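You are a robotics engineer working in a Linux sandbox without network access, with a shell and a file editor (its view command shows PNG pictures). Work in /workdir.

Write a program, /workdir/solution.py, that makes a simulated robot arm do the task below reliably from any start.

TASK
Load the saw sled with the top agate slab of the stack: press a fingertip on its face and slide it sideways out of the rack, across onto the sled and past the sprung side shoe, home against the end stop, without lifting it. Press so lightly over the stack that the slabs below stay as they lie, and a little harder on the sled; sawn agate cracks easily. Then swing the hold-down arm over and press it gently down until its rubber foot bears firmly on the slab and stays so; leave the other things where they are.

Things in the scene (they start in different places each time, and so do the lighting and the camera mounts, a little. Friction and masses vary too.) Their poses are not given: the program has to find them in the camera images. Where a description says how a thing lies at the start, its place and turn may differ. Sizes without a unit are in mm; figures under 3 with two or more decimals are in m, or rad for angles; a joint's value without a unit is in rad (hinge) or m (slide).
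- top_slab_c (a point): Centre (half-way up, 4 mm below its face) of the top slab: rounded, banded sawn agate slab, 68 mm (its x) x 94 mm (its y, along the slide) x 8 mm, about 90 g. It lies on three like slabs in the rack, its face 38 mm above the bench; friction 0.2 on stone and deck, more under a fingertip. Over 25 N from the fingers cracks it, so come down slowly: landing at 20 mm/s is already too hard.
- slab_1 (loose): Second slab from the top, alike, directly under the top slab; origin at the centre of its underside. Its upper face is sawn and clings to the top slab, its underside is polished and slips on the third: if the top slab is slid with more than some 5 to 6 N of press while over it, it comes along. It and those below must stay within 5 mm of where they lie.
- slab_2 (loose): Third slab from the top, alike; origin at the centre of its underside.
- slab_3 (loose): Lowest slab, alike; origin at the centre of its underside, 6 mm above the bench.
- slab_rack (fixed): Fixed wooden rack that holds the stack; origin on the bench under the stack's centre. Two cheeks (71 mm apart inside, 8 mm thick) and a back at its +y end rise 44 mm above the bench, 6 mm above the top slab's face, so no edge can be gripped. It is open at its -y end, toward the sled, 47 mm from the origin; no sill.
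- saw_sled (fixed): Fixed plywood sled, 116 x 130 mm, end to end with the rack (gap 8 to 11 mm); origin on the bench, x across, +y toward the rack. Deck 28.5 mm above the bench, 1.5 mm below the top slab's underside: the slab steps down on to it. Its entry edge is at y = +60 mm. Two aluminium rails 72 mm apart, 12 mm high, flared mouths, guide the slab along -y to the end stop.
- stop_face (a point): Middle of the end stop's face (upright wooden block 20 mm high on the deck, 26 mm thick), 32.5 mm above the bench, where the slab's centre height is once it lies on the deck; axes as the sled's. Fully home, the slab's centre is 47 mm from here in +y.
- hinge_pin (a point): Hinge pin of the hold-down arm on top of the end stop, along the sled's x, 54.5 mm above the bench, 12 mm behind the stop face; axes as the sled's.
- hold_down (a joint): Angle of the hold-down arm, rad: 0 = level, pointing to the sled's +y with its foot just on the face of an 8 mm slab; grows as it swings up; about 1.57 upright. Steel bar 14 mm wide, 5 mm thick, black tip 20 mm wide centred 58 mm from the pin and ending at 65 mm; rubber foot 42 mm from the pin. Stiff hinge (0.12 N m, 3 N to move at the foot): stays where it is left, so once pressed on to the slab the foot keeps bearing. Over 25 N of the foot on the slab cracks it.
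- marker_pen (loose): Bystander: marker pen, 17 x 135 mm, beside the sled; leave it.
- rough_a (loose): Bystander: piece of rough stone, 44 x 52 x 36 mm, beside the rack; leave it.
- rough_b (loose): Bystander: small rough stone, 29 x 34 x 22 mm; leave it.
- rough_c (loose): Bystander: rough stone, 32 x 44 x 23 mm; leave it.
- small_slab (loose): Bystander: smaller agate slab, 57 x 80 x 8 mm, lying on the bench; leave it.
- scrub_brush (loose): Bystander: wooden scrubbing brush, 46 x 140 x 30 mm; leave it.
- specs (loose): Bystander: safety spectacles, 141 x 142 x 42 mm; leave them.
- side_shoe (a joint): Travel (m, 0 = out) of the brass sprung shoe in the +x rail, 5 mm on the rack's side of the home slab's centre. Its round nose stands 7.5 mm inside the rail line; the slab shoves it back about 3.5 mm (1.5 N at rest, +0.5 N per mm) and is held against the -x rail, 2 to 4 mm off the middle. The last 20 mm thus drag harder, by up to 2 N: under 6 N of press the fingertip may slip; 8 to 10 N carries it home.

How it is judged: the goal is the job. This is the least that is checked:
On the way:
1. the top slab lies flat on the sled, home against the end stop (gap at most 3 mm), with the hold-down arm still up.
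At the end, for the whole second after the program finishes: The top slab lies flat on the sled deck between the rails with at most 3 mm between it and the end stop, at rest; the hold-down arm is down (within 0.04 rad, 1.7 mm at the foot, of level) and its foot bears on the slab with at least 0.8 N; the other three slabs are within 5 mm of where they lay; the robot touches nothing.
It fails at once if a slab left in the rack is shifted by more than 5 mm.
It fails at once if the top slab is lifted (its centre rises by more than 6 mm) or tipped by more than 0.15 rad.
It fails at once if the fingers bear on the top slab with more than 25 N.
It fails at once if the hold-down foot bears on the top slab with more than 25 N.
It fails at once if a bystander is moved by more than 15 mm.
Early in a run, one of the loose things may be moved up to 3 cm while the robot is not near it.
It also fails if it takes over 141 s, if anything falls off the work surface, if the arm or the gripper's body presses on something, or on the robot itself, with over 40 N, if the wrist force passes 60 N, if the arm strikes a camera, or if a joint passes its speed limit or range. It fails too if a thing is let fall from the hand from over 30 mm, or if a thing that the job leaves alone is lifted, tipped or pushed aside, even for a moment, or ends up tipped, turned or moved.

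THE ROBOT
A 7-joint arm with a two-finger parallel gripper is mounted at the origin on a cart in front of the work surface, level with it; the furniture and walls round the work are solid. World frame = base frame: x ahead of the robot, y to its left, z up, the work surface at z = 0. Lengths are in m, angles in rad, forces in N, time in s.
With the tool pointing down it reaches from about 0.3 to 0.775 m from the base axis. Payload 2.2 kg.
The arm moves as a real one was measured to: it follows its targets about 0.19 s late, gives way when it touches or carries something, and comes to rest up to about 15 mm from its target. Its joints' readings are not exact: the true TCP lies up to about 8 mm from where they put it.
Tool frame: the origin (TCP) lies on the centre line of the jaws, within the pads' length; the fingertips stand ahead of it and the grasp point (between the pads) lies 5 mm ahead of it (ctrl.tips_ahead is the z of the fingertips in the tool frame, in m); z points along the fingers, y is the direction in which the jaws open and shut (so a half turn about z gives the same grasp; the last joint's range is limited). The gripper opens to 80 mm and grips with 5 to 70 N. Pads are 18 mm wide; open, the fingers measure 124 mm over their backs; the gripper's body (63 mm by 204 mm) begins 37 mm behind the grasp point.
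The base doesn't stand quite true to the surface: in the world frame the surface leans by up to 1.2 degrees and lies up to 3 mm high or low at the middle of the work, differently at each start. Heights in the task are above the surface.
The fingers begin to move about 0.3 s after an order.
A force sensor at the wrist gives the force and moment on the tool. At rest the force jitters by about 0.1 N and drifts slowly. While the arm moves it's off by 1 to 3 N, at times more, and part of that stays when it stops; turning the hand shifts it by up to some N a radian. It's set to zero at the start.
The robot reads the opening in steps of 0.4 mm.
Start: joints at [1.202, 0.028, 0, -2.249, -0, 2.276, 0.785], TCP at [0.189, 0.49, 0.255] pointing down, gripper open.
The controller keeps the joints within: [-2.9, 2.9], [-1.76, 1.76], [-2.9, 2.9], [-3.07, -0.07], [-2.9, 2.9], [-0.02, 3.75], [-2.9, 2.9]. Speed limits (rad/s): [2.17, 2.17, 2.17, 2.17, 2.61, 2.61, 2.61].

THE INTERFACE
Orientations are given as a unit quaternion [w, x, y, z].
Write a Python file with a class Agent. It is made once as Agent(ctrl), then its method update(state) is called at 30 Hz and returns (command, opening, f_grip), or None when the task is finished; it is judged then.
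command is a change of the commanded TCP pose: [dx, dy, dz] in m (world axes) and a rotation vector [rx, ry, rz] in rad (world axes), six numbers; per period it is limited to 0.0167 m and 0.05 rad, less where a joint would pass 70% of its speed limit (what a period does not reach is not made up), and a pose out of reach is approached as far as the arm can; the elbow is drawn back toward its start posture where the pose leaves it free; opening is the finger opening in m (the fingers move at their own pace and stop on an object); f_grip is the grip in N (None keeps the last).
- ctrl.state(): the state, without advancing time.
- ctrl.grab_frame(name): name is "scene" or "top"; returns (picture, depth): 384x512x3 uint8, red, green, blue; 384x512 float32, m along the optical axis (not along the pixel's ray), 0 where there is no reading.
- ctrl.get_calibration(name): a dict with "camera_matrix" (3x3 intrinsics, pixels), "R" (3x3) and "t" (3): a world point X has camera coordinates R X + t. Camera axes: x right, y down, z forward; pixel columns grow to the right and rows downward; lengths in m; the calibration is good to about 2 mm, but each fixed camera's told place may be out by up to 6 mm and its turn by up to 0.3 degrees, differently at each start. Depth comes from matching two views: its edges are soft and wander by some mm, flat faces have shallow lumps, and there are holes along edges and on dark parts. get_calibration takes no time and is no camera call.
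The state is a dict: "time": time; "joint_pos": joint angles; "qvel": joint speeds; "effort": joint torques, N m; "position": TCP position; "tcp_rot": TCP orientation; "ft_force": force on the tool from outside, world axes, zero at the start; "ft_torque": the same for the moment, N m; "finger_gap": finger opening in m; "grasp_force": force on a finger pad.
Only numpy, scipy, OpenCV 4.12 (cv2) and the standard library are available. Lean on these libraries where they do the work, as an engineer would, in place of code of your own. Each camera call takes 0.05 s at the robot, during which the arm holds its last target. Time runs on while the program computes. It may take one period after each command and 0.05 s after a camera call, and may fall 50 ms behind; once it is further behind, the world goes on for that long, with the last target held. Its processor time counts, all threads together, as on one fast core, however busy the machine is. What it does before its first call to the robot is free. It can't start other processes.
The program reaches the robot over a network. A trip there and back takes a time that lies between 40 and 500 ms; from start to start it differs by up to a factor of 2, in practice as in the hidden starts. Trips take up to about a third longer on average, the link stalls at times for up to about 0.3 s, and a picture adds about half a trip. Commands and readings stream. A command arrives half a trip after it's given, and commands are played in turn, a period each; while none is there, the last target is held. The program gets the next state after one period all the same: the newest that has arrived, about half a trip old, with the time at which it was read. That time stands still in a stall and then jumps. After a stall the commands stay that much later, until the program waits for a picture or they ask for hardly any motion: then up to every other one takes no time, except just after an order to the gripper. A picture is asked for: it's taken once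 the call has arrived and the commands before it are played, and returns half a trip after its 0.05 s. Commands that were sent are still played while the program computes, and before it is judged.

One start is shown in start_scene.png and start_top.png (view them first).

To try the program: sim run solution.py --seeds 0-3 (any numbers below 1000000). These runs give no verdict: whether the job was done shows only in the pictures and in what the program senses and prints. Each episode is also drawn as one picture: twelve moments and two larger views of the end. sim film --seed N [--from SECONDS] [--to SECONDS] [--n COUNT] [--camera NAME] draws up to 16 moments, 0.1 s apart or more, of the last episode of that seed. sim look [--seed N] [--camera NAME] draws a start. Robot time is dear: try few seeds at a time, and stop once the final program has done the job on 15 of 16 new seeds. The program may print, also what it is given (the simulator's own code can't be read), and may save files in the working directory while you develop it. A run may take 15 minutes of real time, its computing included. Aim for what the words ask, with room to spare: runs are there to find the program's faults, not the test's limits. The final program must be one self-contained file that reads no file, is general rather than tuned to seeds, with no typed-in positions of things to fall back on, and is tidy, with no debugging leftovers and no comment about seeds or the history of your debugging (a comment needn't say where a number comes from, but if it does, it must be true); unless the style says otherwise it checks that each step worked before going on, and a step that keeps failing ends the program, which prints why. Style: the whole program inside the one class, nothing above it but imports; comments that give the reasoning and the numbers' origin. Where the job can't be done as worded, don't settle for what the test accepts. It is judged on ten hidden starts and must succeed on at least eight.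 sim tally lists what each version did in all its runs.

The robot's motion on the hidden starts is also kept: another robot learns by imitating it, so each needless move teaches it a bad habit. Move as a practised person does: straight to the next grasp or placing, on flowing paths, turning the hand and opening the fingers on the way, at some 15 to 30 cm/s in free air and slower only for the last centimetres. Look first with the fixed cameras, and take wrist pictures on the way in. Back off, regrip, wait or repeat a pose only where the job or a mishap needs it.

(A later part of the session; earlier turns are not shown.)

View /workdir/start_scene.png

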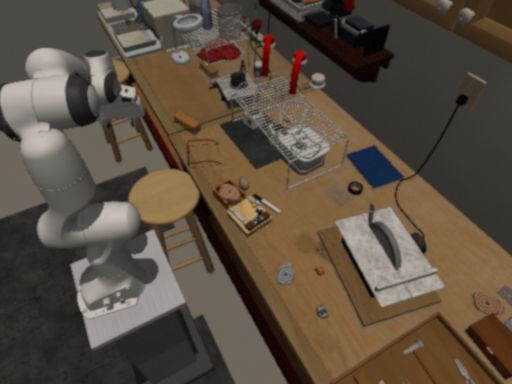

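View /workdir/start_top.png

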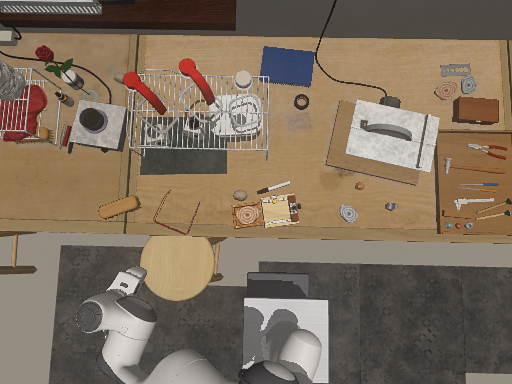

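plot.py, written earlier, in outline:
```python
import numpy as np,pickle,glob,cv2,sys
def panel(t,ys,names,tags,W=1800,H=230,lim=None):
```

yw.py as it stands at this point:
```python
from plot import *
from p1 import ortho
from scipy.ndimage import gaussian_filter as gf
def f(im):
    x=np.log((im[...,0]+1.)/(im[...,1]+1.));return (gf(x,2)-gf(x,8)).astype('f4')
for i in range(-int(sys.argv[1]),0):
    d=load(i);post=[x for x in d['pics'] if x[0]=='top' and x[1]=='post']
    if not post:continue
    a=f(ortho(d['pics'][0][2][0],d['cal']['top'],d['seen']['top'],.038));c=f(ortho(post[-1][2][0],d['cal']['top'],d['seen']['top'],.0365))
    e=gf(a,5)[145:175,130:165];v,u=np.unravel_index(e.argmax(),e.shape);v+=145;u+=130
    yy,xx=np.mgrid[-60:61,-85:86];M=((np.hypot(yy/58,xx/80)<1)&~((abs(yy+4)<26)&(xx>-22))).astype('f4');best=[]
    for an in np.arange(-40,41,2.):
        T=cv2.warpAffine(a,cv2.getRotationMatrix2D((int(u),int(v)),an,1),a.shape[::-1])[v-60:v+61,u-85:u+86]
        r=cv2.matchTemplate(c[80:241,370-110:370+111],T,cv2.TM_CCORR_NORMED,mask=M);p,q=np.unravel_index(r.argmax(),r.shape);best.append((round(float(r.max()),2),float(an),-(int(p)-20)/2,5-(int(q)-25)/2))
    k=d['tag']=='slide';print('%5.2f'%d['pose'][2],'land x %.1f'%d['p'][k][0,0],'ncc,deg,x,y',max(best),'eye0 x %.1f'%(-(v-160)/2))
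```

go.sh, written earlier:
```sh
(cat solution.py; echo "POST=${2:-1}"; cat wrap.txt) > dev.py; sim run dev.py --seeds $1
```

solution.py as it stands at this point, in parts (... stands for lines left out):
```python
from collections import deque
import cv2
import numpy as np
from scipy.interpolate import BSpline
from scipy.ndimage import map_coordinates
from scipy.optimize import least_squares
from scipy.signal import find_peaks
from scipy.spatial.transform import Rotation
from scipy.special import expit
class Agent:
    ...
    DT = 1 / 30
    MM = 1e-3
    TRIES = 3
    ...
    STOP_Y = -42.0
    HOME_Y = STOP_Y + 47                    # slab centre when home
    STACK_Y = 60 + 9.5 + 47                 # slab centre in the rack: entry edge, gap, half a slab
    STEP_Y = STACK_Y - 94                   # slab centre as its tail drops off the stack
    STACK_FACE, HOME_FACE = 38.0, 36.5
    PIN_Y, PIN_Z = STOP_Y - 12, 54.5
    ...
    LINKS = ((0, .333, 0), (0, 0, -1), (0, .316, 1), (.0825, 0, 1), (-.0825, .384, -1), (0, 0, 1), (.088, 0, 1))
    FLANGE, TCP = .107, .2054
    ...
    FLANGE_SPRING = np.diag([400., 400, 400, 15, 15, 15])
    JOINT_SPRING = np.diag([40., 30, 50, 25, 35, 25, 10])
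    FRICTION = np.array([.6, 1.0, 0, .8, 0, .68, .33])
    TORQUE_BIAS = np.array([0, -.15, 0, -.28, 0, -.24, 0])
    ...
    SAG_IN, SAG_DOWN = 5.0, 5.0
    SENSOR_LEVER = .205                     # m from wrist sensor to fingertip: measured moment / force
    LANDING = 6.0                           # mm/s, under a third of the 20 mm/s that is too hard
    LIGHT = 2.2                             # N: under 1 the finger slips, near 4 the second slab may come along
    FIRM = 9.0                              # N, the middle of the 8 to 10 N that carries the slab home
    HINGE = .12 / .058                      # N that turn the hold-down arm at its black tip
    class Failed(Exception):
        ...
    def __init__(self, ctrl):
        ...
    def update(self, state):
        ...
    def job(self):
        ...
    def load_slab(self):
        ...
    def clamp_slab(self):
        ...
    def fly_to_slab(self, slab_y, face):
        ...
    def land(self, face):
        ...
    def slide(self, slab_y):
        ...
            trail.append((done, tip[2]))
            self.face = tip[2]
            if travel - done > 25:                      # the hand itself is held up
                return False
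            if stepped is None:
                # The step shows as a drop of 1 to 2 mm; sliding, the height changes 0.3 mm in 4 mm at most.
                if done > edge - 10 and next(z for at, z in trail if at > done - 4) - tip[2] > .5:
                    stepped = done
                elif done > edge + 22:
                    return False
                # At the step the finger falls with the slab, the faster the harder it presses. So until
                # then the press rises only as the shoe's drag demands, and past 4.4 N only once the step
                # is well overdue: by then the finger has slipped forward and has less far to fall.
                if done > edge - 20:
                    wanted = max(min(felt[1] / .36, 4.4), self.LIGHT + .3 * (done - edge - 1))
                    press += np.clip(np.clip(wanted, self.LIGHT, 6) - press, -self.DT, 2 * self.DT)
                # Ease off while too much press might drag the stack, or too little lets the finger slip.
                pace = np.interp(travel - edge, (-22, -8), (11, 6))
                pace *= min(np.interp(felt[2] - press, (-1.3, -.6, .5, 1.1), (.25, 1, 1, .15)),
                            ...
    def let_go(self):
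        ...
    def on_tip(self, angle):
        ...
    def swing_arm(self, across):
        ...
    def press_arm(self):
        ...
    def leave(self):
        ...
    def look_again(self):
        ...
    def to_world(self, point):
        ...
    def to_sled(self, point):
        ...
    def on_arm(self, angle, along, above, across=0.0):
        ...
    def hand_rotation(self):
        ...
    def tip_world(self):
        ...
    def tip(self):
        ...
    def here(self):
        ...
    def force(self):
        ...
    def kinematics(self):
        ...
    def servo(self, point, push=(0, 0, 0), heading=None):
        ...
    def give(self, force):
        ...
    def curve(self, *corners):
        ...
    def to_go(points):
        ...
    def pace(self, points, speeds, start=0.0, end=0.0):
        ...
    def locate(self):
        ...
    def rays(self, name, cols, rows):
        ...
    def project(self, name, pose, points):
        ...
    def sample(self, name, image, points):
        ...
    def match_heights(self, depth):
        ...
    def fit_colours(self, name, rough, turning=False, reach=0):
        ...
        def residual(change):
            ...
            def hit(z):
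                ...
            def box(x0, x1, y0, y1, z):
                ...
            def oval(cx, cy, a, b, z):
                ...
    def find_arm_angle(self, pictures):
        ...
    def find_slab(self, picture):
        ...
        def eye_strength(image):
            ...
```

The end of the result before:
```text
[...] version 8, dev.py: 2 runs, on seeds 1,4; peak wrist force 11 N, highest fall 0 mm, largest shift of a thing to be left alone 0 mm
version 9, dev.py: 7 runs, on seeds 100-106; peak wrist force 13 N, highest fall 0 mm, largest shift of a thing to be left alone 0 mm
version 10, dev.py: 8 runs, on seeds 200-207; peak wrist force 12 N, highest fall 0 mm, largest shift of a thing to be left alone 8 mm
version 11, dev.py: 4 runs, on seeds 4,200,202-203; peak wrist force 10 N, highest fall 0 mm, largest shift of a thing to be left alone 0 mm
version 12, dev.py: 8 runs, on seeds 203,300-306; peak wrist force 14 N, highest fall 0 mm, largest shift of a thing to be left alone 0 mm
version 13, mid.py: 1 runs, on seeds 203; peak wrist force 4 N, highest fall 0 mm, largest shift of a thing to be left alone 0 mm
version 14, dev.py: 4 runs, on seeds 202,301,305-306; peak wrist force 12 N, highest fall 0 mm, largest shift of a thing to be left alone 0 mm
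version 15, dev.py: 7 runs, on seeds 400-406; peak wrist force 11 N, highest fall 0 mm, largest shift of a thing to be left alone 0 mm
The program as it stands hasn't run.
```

```bash
cd /workdir && sed -n 236,420p solution.py; cat ev.py pf.py; ls data | tail -8
```

```text
    def let_go(self):
        """Take the load off where the fingertip is, so that it drags nothing as it lifts."""
        start, held = self.here(), self.held
        rest = np.array([*self.tip()[:2], start[2] + 1])
        for u in np.linspace(0, 1, 10)[1:]:
            self.held = held * (1 - u)
            yield self.servo(start + (rest - start) * u, self.held, (0, 0, 1))

    def on_tip(self, angle):
        """Where the fingertip (18 mm wide) is when its leading edge bears on the arm's black tip.

        That tip spans 51 to 65 mm from the pin and stands 2 mm proud of the bar (felt); a finger
        that gets behind it catches. The path widens so as to end with the finger centred on it.
        Heights count from the slab's face as it was felt.
        """
        reach = np.interp(angle, (.15, 1.2), (67, 56))
        return self.on_arm(angle, reach, 4.5) + [0, -9, self.face - self.HOME_FACE]

    def swing_arm(self, across):
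        """Loop over the arm, meet its back and carry it round until the foot is 4 mm off the slab."""
        angles = np.linspace(max(self.arm_angle, .2), .09, 300)
        arc = np.array([self.on_tip(angle) for angle in angles]) + [across, 0, 0]
        lean = min(angles[0], np.pi / 2)
        back = np.array([0, -np.sin(lean), np.cos(lean)])
        ready = arc[0] + 22 * back                      # clear of the arm despite the cameras' error
        top = self.on_tip(np.pi / 2)[2] + 9 + 20        # the upright arm ends 9 mm above that point
        x, y, z = self.here()
        loop = self.curve((x, y + 1, z + 25), (across, y + 3, top), (across, y - 25, top + 2),
                          (across, ready[1] + 7, top + 2), (across, ready[1], top - 12), ready,
                          arc[0] + 12 * back, arc[0])
        points = np.r_[loop, arc[1:]]
        to_go = self.to_go(points)
        past = to_go[len(loop) - 1] - to_go             # mm past the meeting point
        speeds = np.minimum(np.interp(past, (-70, -14, 0, 25), (200, 30, 30, 55)), self.LANDING + 2 * to_go)
        path = self.pace(points, speeds, start=5, end=self.LANDING)
        meeting = np.argmin(np.linalg.norm(path - arc[0], axis=1))
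        for i, point in enumerate(path):
            angle = angles[np.argmin(np.linalg.norm(arc - point, axis=1))]
            share = np.clip((i - meeting + 3) / 6, 0, 1)
            self.held = share * self.HINGE * np.array([0, np.sin(angle), -np.cos(angle)])
            yield self.servo(point, self.held)

    def press_arm(self):
        """Seat the foot; tell whether the arm stood level under the load.

        The hinge can keep 3 N on the foot. Some 8 N on the tip give 8 * 58 / 42 - 3 = 8 N there:
        well over that, and a third of what cracks the slab.
        """
        point, level = self.here(), self.on_tip(0)[2]
        felt, press = np.zeros(3), self.HINGE
        while felt[2] < 6:                              # the commands under way add about 2 N
            if press > 13 or self.tip()[2] < level - 6:
                return False
            if point[2] > level - 1:
                point[2] -= self.LANDING * self.DT
            else:
                press += 3 * self.DT
            if self.tip()[2] < level + 8:
                felt += .3 * (self.force() - felt)
            point[:2] += 1.0 * felt[:2] * self.DT       # yield sideways rather than skid
            self.held = np.array([0, 0, -press])
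            yield self.servo(point, self.held, (0, 0, -1))
        for _ in range(10):
            yield self.servo(point, self.held)
        # 1.2 mm high is 0.02 rad; 2 mm low means that the finger is on the bar beside the tip.
        return -3.2 < self.tip()[2] - level < 1.2

    def leave(self):
        """Lift clear, a little toward the hinge so that the black tip's edge cannot be caught."""
        here = self.here()
        for point in self.pace(self.curve(here + [0, -3, 8], here + [0, -3, 45]), 150, start=5):
            yield self.servo(point)

    def look_again(self):
        """After a mishap: draw back past the rack, out of both cameras' way, and take new pictures."""
        here = self.here()
        path = self.pace(self.curve(here + [0, 3, 60], here + [0, 10, 130], (-80, 280, 190)), 250, start=5)
        for point in path:
            yield self.servo(point)
        pictures = {name: self.ctrl.grab_frame(name)[0] for name in ("scene", "top")}
        self.arm_angle = self.find_arm_angle(pictures)
        return pictures

    # ------------------------------------------------------------------ frames and readings

    def to_world(self, point):
        return self.origin + self.axes @ np.asarray(point, float) * self.MM

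    def to_sled(self, point):
        return (point - self.origin) @ self.axes / self.MM

    def on_arm(self, angle, along, above, across=0.0):
        """A point of the hold-down arm: along it from the pin, and above the bar's middle."""
        c, s = np.cos(angle), np.sin(angle)
        return np.array([across, self.PIN_Y + along * c - above * s, self.PIN_Z + along * s + above * c])

    def hand_rotation(self):
        return Rotation.from_quat(np.roll(self.state["tcp_rot"], -1))

    def tip_world(self):
        return self.state["position"] + self.hand_rotation().apply([0, 0, self.ctrl.tips_ahead])

    def tip(self):
        """Where the fingertip was last read to be."""
        return self.to_sled(self.tip_world())

    def here(self):
        """Where the fingertip was last asked to be."""
        return self.to_sled(self.ref)

    def force(self):
        """Force on the fingertip. Its level parts come from the moments, which are far less noisy."""
        moment, force = self.state["ft_torque"] @ self.axes, self.state["ft_force"] @ self.axes
        return np.array([-moment[1] / self.SENSOR_LEVER, moment[0] / self.SENSOR_LEVER, force[2]]) - self.bias

    # ------------------------------------------------------------------ moving the arm

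    def kinematics(self):
        """Fingertip position, hand orientation, fingertip Jacobian and joint stiffness at self.q."""
        frame, axes, origins = np.eye(4), [], []
        for (a, d, twist), angle in zip(self.LINKS, self.q):
            c, s, flat = np.cos(angle), np.sin(angle), 1 - abs(twist)
            frame = frame @ np.array([[c, -s, 0, a], [s * flat, c * flat, -twist, -d * twist],
                                      [s * twist, c * twist, flat, d * flat], [0, 0, 0, 1]])
            axes.append(frame[:3, 2])
            origins.append(frame[:3, 3])
        axes, origins = np.array(axes), np.array(origins)
        tip, flange = (origins[-1] + axes[-1] * reach for reach in (self.TCP + self.ctrl.tips_ahead, self.FLANGE))
        jac, at_flange = (np.r_[np.cross(axes, point - origins).T, axes.T] for point in (tip, flange))
        rot = Rotation.from_matrix(frame[:3, :3]) * Rotation.from_euler("z", -np.pi / 4)
        return tip, rot, jac, at_flange.T @ self.FLANGE_SPRING @ at_flange + self.JOINT_SPRING

    def servo(self, point, push=(0, 0, 0), heading=None):
        """The command that puts the fingertip at point, exerting push.

        The target leads the point by the stretch that the springs need for the push and for the
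        joints' friction; left alone, that friction changes the press by 4 N when a joint reverses.
        It opposes the motion of point, or heading where point is jostled by feedback.
        """
        goal = self.to_world(point)
        tip, rot, jac, spring = self.kinematics()
        inverse = np.linalg.pinv(jac)
        dq = inverse @ np.r_[goal - tip, (self.rot * rot.inv()).as_rotvec()]
        dq -= .045 * self.q[2] * (np.eye(7) - inverse @ jac)[:, 2]      # the elbow's return, as logged
        self.q += dq
        stride, self.ref = np.linalg.norm(goal - self.ref), goal
        if heading is not None:
            dq, stride = inverse[:, :3] @ self.axes @ heading, 1.0
        if stride > 1e-6:
            # Below some 0.2 rad per m of path a joint's direction is in doubt, so the share fades.
            self.drag += .25 * (self.FRICTION * np.tanh(dq / stride / .2) - self.drag)
        lead = jac @ np.linalg.solve(spring, self.drag + self.TORQUE_BIAS + jac[:3].T @ self.axes @ push)
        rot = Rotation.from_rotvec(lead[3:]) * self.rot
        tcp = goal + lead[:3] - rot.apply([0, 0, self.ctrl.tips_ahead])
        command = np.r_[tcp - self.sent[0], (rot * self.sent[1].inv()).as_rotvec()]
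        self.sent = (tcp, rot)
        return command

    def give(self, force):
        """How far the fingertip gives way under a force."""
        _, _, jac, spring = self.kinematics()
        return jac[:3] @ np.linalg.solve(spring, jac[:3].T @ self.axes @ force) @ self.axes / self.MM

    def curve(self, *corners):
        """A smooth curve from here to the last corner, rounding the others."""
        controls = np.array([self.here(), *corners])
        degree = min(3, len(corners))
        knots = np.r_[[0] * degree, np.linspace(0, 1, len(controls) - degree + 1), [1] * degree]
        return BSpline(knots, controls, degree)(np.linspace(0, 1, 600))

    @staticmethod
    def to_go(points):
        """Length of path left at each point."""
        return np.r_[np.cumsum(np.linalg.norm(np.diff(points, axis=0), axis=1)[::-1])[::-1], 0]

    def pace(self, points, speeds, start=0.0, end=0.0):
        """One point per period along a path, at speeds (mm/s), with ramps of 0.5 m/s^2 at its ends."""
        left = self.to_go(points)
        run = left[0] - left
        v = np.minimum(speeds, np.sqrt(np.minimum(start ** 2 + 1000 * run, end ** 2 + 1000 * left)))
        times = np.r_[0, np.cumsum(np.diff(run) / ((v[1:] + v[:-1]) / 2))]
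        ticks = np.linspace(0, times[-1], int(np.ceil(times[-1] / self.DT)) + 1)[1:]
        return np.array([np.interp(ticks, times, axis) for axis in points.T]).T

    # ------------------------------------------------------------------ seeing
from plot import *;from kin import *
from p1 import ortho
from scipy.ndimage import gaussian_filter as gf
np.set_printoptions(precision=1,suppress=True,linewidth=170)
ims=[]
def shift(a,b,c0,r0=0,hw=(52,76)):
    f=lambda im:gf(im[...,1].astype('f4')/(im[...,0]+1.),1.5).astype('f4')
    T=f(a)[160-hw[0]:160+hw[0],147-hw[1]:147+hw[1]];S=f(b)[160-hw[0]-24:160+hw[0]+24,c0-hw[1]-24:c0+hw[1]+24];r=cv2.matchTemplate(S,T,cv2.TM_CCOEFF_NORMED);i,j=np.unravel_index(r.argmax(),r.shape);return np.array([-(i-24)/2,-(j-24)/2]),round(float(r.max()),2)
n=int(sys.argv[1]);R=[]
for i in range(-n,0):
    d=load(i);t=d['t'];q=d['g']('joint_pos');qd=d['g']('qvel');k=np.nonzero(d['tag']=='slide')[0];F=d['F']-d['refs'][-1][3];p=d['p'];s=p[k[0],1]-p[k,1]
    vz=np.array([(fk(q[j],.219)[2]@qd[j])[2]*1e3 for j in k]);m=np.where(s>80,vz,0).argmin();j=k[m];Fs=gf(F[:,2],2)
    mid=k[(s>1)&(s<50)];lo=k[(s>1)&(s<80)]
    print('T %.1f yaw %5.2f land z %.1f| N stack max %.1f min %.1f| drop at %.0f N %.1f h %.2f v %.0f peak %.0f| Nmax %.1f'%(t[-1],d['pose'][2],p[k[0],2],Fs[mid].max(),Fs[lo].min(),s[m],Fs[j-12:j-6].mean(),p[j-6,2]-p[j+5,2],-vz[m],F[j-3:j+8,2].max(),Fs[k].max()),end=' ')
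    a=ortho(d['pics'][0][2][0],d['cal']['top'],d['seen']['top'],.038);row=[a]
    post=[x for x in d['pics'] if x[0]=='top' and x[1]=='post']
    if post:
        b=ortho(post[-1][2][0],d['cal']['top'],d['seen']['top'],.030);c=ortho(post[-1][2][0],d['cal']['top'],d['seen']['top'],.0365);row.append(c)
        print('slab1',*shift(a,b,147),'top-home',*shift(a,c,147+227),end='')
    print()
    for nm,tg,f,st in d['pics'][2:3]:
        if tg=='post':continue
        cal=d['cal'][nm];seen=d['seen']['scene'];P=fk(st['joint_pos'],.219)[0];loc=(P-np.r_[d['pose'][:2],0])@d['R'];loc[2]=.038
        Rs=Rot.from_euler('z',seen[2]).as_matrix();o=np.r_[seen[:2],0]
        def pr(x):c=cal['camera_matrix']@(cal['R']@(o+Rs@x)+cal['t']);return c[:2]/c[2]
        u,v=pr(loc).astype(int);im=255*(f[0][v-16:v+16,u-16:u+16]/255)**.6
        im=cv2.resize(im.astype('u1'),None,fx=10,fy=10,interpolation=cv2.INTER_CUBIC)
        pts=np.array([(pr(loc+[a*.008,-.009,z])-[u-16,v-16]+.5)*10 for a,z in((1,0),(1,.018),(-1,.018),(-1,0))]).astype(int);cv2.polylines(im,[pts],True,(0,255,0),1);row.append(im)
    R.append(np.hstack(row)[...,::-1] if len(sys.argv)<3 else cv2.resize(row[1][...,::-1],None,fx=.75,fy=.75))
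if len(sys.argv)<3:cv2.imwrite('v.png',np.vstack(R))
else:
    R+=[R[0]*0]*(-len(R)%4);cv2.imwrite('v.png',np.vstack([np.hstack(R[i:i+4]) for i in range(0,len(R),4)]))
from plot import *
out=[]
for i in map(int,sys.argv[1:]):
    d=load(i);t=d['t'];k=t>4;t=t[k];tg=d['tag'][k];F=(d['F']-d['refs'][-1][3])[k];M=d['M'][k];M=M-np.median(M[tg=='land'][-55:-30],0);p=d['p'][k];z0=p[tg=='slide'][0,2]
    out.append(panel(t,[-M[:,1]/.205,M[:,0]/.205,F[:,2],(p[tg=='slide'][0,1]-p[:,1])/10,(p[:,2]-z0+4)*2,p[:,0]],['Fx','Fy','Fz','s/10','2z','x yaw %.2f'%d['pose'][2]],tg,H=220,lim=(-4,13)))
cv2.imwrite('v.png',np.vstack(out))
e_1799223000152.pkl
e_1799223001160.pkl
e_1799223001323.pkl
g_1799219668808.pkl
g_1799219669243.pkl
g_1799219669447.pkl
g_1799219669656.pkl
mid.pkl
```

```bash
cd /workdir && python ev.py 7 s && cat > s403.py <<'E'
from plot import *
for i in range(-7,0):
    d=load(i)
    if d['t'][-1]>50:
        k=np.nonzero(d['tag']=='slide')[0];p=d['p'];F=d['F']-d['refs'][-1][3];M=d['M'];M=M-np.median(M[d['tag']=='land'][-55:-30],0)
        print(i)
        for j in k[::8]: print('%.1f s %.1f z %.2f x %.1f Fy %.2f Fz %.2f'%(d['t'][j],p[k[0],1]-p[j,1],p[j,2],p[j,0],M[j,0]/.205,F[j,2]))
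        import os;os.system('python pf.py %d'%i)
E
python s403.py
```

View /workdir/v.png

```text
T 32.7 yaw -0.10 land z 46.1| N stack max 2.5 min 1.6| drop at 95 N 4.4 h 1.11 v 11 peak 5| Nmax 9.6 slab1 [ 0. -1.] 0.96 top-home [-4.  1.] 0.4
T 31.9 yaw -0.02 land z 42.6| N stack max 2.6 min 1.4| drop at 93 N 3.6 h 1.40 v 9 peak 1| Nmax 9.8 slab1 [0. 1.] 0.96 top-home [-3.5  6. ] 0.45
T 31.6 yaw -0.07 land z 46.7| N stack max 2.5 min 1.7| drop at 98 N 2.1 h 1.29 v 10 peak 3| Nmax 10.0 slab1 [ 1.5 -3.5] 0.97 top-home [-3.  -1.5] 0.22
T 57.7 yaw  0.25 land z 44.0| N stack max 3.0 min 0.5| drop at 112 N 6.3 h 0.37 v 12 peak 6| Nmax 6.6 slab1 [-1.   0.5] 0.97 top-home [-5.5  2. ] 0.5
T 33.3 yaw  0.23 land z 41.6| N stack max 2.6 min 1.4| drop at 95 N 2.9 h 1.08 v 15 peak 7| Nmax 9.6 slab1 [ 0.5 -0.5] 0.99 top-home [-2.   3.5] 0.35
T 31.9 yaw  0.01 land z 46.9| N stack max 2.5 min 1.6| drop at 94 N 4.5 h 1.26 v 14 peak 6| Nmax 9.6 slab1 [0.5 1. ] 0.97 top-home [-3.   5.5] 0.31
T 36.5 yaw  0.02 land z 39.8| N stack max 2.9 min 0.2| drop at 97 N 2.2 h 1.02 v 13 peak 8| Nmax 10.6 slab1 [ 0.5 -2.5] 0.95 top-home [-1.5  0. ] 0.38
-4
8.7 s 0.0 z 44.02 x -1.3 Fy -0.06 Fz 2.99
8.9 s -0.0 z 44.02 x -1.3 Fy -0.02 Fz 2.98
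9.2 s -0.0 z 44.01 x -1.2 Fy -0.07 Fz 2.88
9.5 s 0.4 z 43.97 x -1.2 Fy 0.64 Fz 3.28
9.7 s 1.7 z 43.99 x -1.2 Fy 0.48 Fz 3.03
10.0 s 2.8 z 44.00 x -1.4 Fy 0.49 Fz 2.49
10.3 s 3.6 z 44.00 x -1.5 Fy 0.44 Fz 2.58
10.5 s 4.5 z 44.01 x -1.7 Fy 0.49 Fz 2.51
10.8 s 6.4 z 44.02 x -1.7 Fy 0.48 Fz 1.93
11.1 s 9.3 z 44.02 x -1.7 Fy 0.47 Fz 2.08
11.3 s 11.9 z 44.00 x -1.7 Fy 0.47 Fz 1.79
11.6 s 15.1 z 43.99 x -1.7 Fy 0.46 Fz 2.58
11.9 s 17.9 z 43.99 x -1.7 Fy 0.46 Fz 2.04
12.1 s 20.8 z 43.98 x -1.8 Fy 0.46 Fz 2.72
12.4 s 23.7 z 43.97 x -1.8 Fy 0.44 Fz 1.85
12.7 s 26.7 z 43.98 x -1.9 Fy 0.41 Fz 1.41
12.9 s 29.8 z 43.97 x -2.0 Fy 0.44 Fz 1.64
13.2 s 32.8 z 43.95 x -2.1 Fy 0.33 Fz 1.41
13.4 s 35.7 z 43.90 x -2.3 Fy 0.28 Fz 0.53
13.7 s 38.7 z 43.88 x -2.5 Fy 0.26 Fz 0.27
14.0 s 40.8 z 43.84 x -2.7 Fy 0.31 Fz 1.07
14.3 s 42.0 z 43.80 x -2.8 Fy 0.33 Fz 0.73
14.5 s 42.5 z 43.78 x -2.9 Fy 0.35 Fz 0.80
14.8 s 43.4 z 43.77 x -2.9 Fy 0.41 Fz 1.17
15.1 s 44.3 z 43.71 x -3.1 Fy 0.36 Fz 1.39
15.3 s 45.7 z 43.62 x -3.3 Fy 0.25 Fz 1.08
15.6 s 47.9 z 43.48 x -3.7 Fy 0.23 Fz 1.12
15.9 s 50.5 z 43.29 x -3.9 Fy 0.24 Fz 1.80
16.1 s 53.1 z 43.12 x -4.2 Fy 0.36 Fz 2.00
16.4 s 55.0 z 43.01 x -4.4 Fy 0.49 Fz 2.45
16.7 s 57.3 z 42.89 x -4.7 Fy 0.51 Fz 2.82
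16.9 s 60.2 z 42.77 x -5.0 Fy 0.56 Fz 2.97
17.2 s 63.0 z 42.64 x -5.3 Fy 0.55 Fz 3.05
17.5 s 65.7 z 42.57 x -5.2 Fy 0.49 Fz 2.79
17.7 s 67.5 z 42.54 x -4.9 Fy 0.55 Fz 2.87
18.0 s 68.4 z 42.51 x -4.6 Fy 0.58 Fz 2.41
18.2 s 69.5 z 42.49 x -4.4 Fy 0.48 Fz 2.49
18.3 s 69.8 z 42.48 x -4.4 Fy 0.48 Fz 2.41
18.8 s 73.6 z 42.40 x -4.0 Fy 0.41 Fz 2.19
19.1 s 75.7 z 42.34 x -3.8 Fy 0.52 Fz 1.98
19.3 s 78.3 z 42.29 x -3.6 Fy 0.48 Fz 2.13
19.6 s 80.5 z 42.23 x -3.4 Fy 0.48 Fz 2.09
19.9 s 82.5 z 42.19 x -3.3 Fy 0.59 Fz 2.10
20.1 s 84.7 z 42.14 x -3.3 Fy 0.63 Fz 2.02
20.4 s 86.1 z 42.11 x -3.5 Fy 0.87 Fz 2.69
20.7 s 87.7 z 42.09 x -3.8 Fy 1.00 Fz 2.80
20.9 s 89.5 z 42.05 x -4.1 Fy 1.00 Fz 2.64
21.2 s 91.3 z 41.99 x -4.4 Fy 1.08 Fz 2.73
21.5 s 92.6 z 41.97 x -4.4 Fy 1.17 Fz 2.87
21.7 s 93.8 z 41.95 x -4.3 Fy 1.15 Fz 2.48
22.0 s 95.5 z 41.86 x -4.6 Fy 1.26 Fz 3.04
22.2 s 96.9 z 41.86 x -4.8 Fy 1.16 Fz 2.85
22.5 s 97.9 z 41.81 x -4.9 Fy 1.30 Fz 2.75
22.8 s 98.7 z 41.78 x -5.0 Fy 1.33 Fz 3.15
23.1 s 99.8 z 41.74 x -5.1 Fy 1.29 Fz 2.80
23.3 s 100.8 z 41.69 x -5.1 Fy 1.56 Fz 3.62
23.6 s 101.6 z 41.65 x -5.1 Fy 1.55 Fz 3.76
23.9 s 102.6 z 41.60 x -5.0 Fy 1.71 Fz 4.01
24.1 s 103.5 z 41.57 x -5.0 Fy 1.84 Fz 4.32
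24.4 s 104.5 z 41.50 x -4.9 Fy 1.88 Fz 4.75
24.7 s 105.6 z 41.45 x -4.9 Fy 2.03 Fz 5.15
24.9 s 106.5 z 41.42 x -4.8 Fy 2.14 Fz 5.20
25.2 s 107.5 z 41.40 x -4.9 Fy 2.19 Fz 5.98
25.4 s 108.8 z 41.36 x -5.1 Fy 2.29 Fz 5.57
25.7 s 109.7 z 41.32 x -5.2 Fy 2.34 Fz 6.09
26.0 s 111.0 z 41.30 x -5.2 Fy 2.42 Fz 6.29
26.3 s 113.0 z 40.92 x -5.5 Fy 2.29 Fz 6.40
26.5 s 113.9 z 40.93 x -5.4 Fy 2.05 Fz 6.19
26.8 s 115.1 z 40.94 x -5.5 Fy 2.58 Fz 5.97
27.1 s 115.8 z 40.94 x -5.3 Fy 2.53 Fz 6.40
37.6 s 91.5 z 40.96 x -1.8 Fy 0.02 Fz 3.25
37.8 s 91.7 z 40.99 x -1.8 Fy 0.59 Fz 2.23
38.1 s 92.8 z 40.97 x -1.9 Fy 0.58 Fz 2.64
38.4 s 92.9 z 40.98 x -1.9 Fy 0.67 Fz 2.66
38.6 s 93.8 z 40.97 x -2.1 Fy 0.62 Fz 2.66
38.9 s 95.5 z 41.00 x -2.3 Fy 0.58 Fz 2.74
39.2 s 97.1 z 40.99 x -2.6 Fy 0.56 Fz 2.48
39.4 s 98.7 z 41.02 x -2.8 Fy 0.42 Fz 1.47
39.7 s 100.5 z 41.03 x -3.1 Fy 0.46 Fz 1.71
40.0 s 102.0 z 41.03 x -3.3 Fy 0.42 Fz 1.81
40.2 s 102.5 z 41.00 x -3.4 Fy 0.59 Fz 2.36
40.5 s 102.7 z 40.97 x -3.5 Fy 0.82 Fz 3.41
40.8 s 102.9 z 40.96 x -3.4 Fy 0.94 Fz 3.92
41.0 s 103.2 z 40.93 x -3.4 Fy 0.92 Fz 4.40
41.3 s 104.0 z 40.93 x -3.4 Fy 1.02 Fz 4.81
41.6 s 105.6 z 40.91 x -3.3 Fy 0.98 Fz 4.66
41.8 s 107.2 z 40.92 x -3.2 Fy 1.01 Fz 5.37
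42.1 s 108.9 z 40.90 x -3.2 Fy 1.18 Fz 5.60
42.4 s 110.5 z 40.90 x -3.1 Fy 1.29 Fz 6.11
42.6 s 112.2 z 40.90 x -3.1 Fy 1.22 Fz 6.19
42.9 s 113.4 z 40.91 x -3.1 Fy 2.04 Fz 6.51
43.2 s 113.5 z 40.90 x -3.1 Fy 2.56 Fz 6.70
43.4 s 113.9 z 40.93 x -3.1 Fy 2.82 Fz 6.38
43.7 s 115.6 z 40.93 x -3.1 Fy 2.71 Fz 5.86
```

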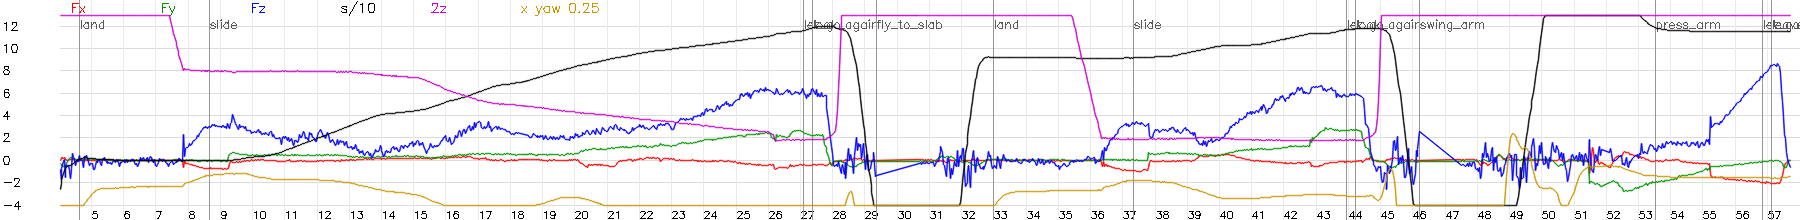

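```bash
cd /workdir && python - <<'E'
s=open('solution.py').read()
old="""                    stepped = done
                elif done > edge + 22:
                    return False
"""
new="""                    stepped = done
                elif edge < 10 and done > edge + 6:     # resumed so near the step that it was already past
                    stepped = edge
                elif done > edge + 22:                  # the finger has slipped too far to go on
                    return False
"""
assert s.count(old)==1
open('solution.py','w').write(s.replace(old,new))
E
sh go.sh 403 1; sh go.sh 500-503 1; python ev.py 5 s; python yw.py 5; cp v.png v1.png; python ev.py 5 s >/dev/null; cp v.png v1.png; python pf.py -5 -4 -3 -2 -1
```

View /workdir/v.png

View /workdir/v1.png

```text
seed 403: ran (56.36 s, 0.68 s of it while the program computed)
  peaks (forces smoothed over 0.04 s; joint_speed as a share of its limit): {'wrist_N': 10.38, 'joint_speed': 0.38}
  printed:
    yaw 0.247 apart [-0.9 -0.3  0. ]
    slide from 116.5 land [ -1.3 115.1  39. ] end [-5.3 -1.  35.9] home False
    slide from 25.5 land [-1.8 23.4 36. ] end [-3.1  0.8 35.8] home True
    arm 1.72 level err -0.46 [-1.8  0.4  7.4] True
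    finished at 51.8
seed 403 drawn, picture: /workdir/pics/film_59_403.png
1 run
seed 500: ran (37.19 s, 0.67 s of it while the program computed)
  peaks (forces smoothed over 0.04 s; joint_speed as a share of its limit): {'wrist_N': 12.95, 'joint_speed': 0.32}
  printed:
    yaw -0.041 apart [ 1.5 -3.3  0. ]
    slide from 116.5 land [ -1.1 123.7  37.8] end [-8.3 -5.5 36.4] home True
    arm 1.50 level err -0.40 [-1.5 -0.1  7.3] True
    finished at 33.1
seed 501: ran (36.23 s, 0.63 s of it while the program computed)
  peaks (forces smoothed over 0.04 s; joint_speed as a share of its limit): {'wrist_N': 10.13, 'joint_speed': 0.33}
  printed:
    yaw 0.034 apart [-10.8  -0.5   0. ]
    slide from 116.5 land [ -0.7 120.1  35.4] end [-4.2  0.7 33.1] home True
    arm 1.58 level err -0.10 [-1.5 -0.4  7.4] True
    finished at 32.0
seed 502: ran (39.98 s, 0.75 s of it while the program computed)
  peaks (forces smoothed over 0.04 s; joint_speed as a share of its limit): {'wrist_N': 10.99, 'joint_speed': 0.36}
  printed:
    yaw -0.006 apart [-0.1  8.9  0. ]
    slide from 116.5 land [ -0.6 115.4  37.3] end [-10.4  -2.3  32.8] home True
    arm 1.82 level err -0.31 [-1.8  0.3  7.4] True
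    finished at 35.5
seed 503: ran (40.27 s, 0.65 s of it while the program computed)
  peaks (forces smoothed over 0.04 s; joint_speed as a share of its limit): {'wrist_N': 10.97, 'joint_speed': 0.38}
  printed:
    yaw 0.005 apart [-5.   2.8  0. ]
    slide from 116.5 land [ -0.8 118.   36.8] end [-5.8 -7.8 33.8] home True
    arm 1.64 level err -0.07 [-1.4  0.3  7.4] True
    finished at 35.7
seed 500 drawn, picture: /workdir/pics/film_63_500.png
seed 501 drawn, picture: /workdir/pics/film_63_501.png
seed 502 drawn, picture: /workdir/pics/film_63_502.png
seed 503 drawn, picture: /workdir/pics/film_63_503.png
4 run
T 51.7 yaw  0.25 land z 44.0| N stack max 3.0 min 0.5| drop at 112 N 6.3 h 0.37 v 12 peak 6| Nmax 9.8 slab1 [-1.   0.5] 0.97 top-home [-5.5  2. ] 0.51
T 31.9 yaw  0.03 land z 40.4| N stack max 2.8 min 1.7| drop at 92 N 2.2 h 1.56 v 12 peak 4| Nmax 9.8 slab1 [0.  0.5] 0.96 top-home [-3.   3.5] 0.23
T 33.0 yaw -0.04 land z 42.8| N stack max 2.5 min 1.6| drop at 97 N 2.1 h 1.06 v 10 peak 2| Nmax 11.5 slab1 [0. 0.] 0.99 top-home [-4.5  1.5] 0.34
T 35.6 yaw  0.01 land z 41.8| N stack max 2.9 min -0.1| drop at 100 N 1.8 h 1.15 v 15 peak 3| Nmax 10.4 slab1 [0. 1.] 0.95 top-home [-1.5  2.5] 0.43
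T 35.5 yaw -0.01 land z 42.3| N stack max 2.9 min 0.7| drop at 94 N 2.5 h 1.32 v 16 peak 9| Nmax 10.2 slab1 [0. 0.] 0.98 top-home [-5.5  3. ] 0.36
 0.25 land x -1.3 ncc,deg,x,y (0.9, -10.0, -2.5, 7.5) eye0 x 3.0
 0.03 land x -0.7 ncc,deg,x,y (0.86, -16.0, -3.5, 6.5) eye0 x -1.5
-0.04 land x -1.2 ncc,deg,x,y (0.86, -26.0, -3.0, 7.0) eye0 x 1.5
 0.01 land x -0.8 ncc,deg,x,y (0.88, -12.0, -2.5, 7.0) eye0 x -1.0
-0.01 land x -0.7 ncc,deg,x,y (0.81, -12.0, -3.0, 7.5) eye0 x 3.0
```

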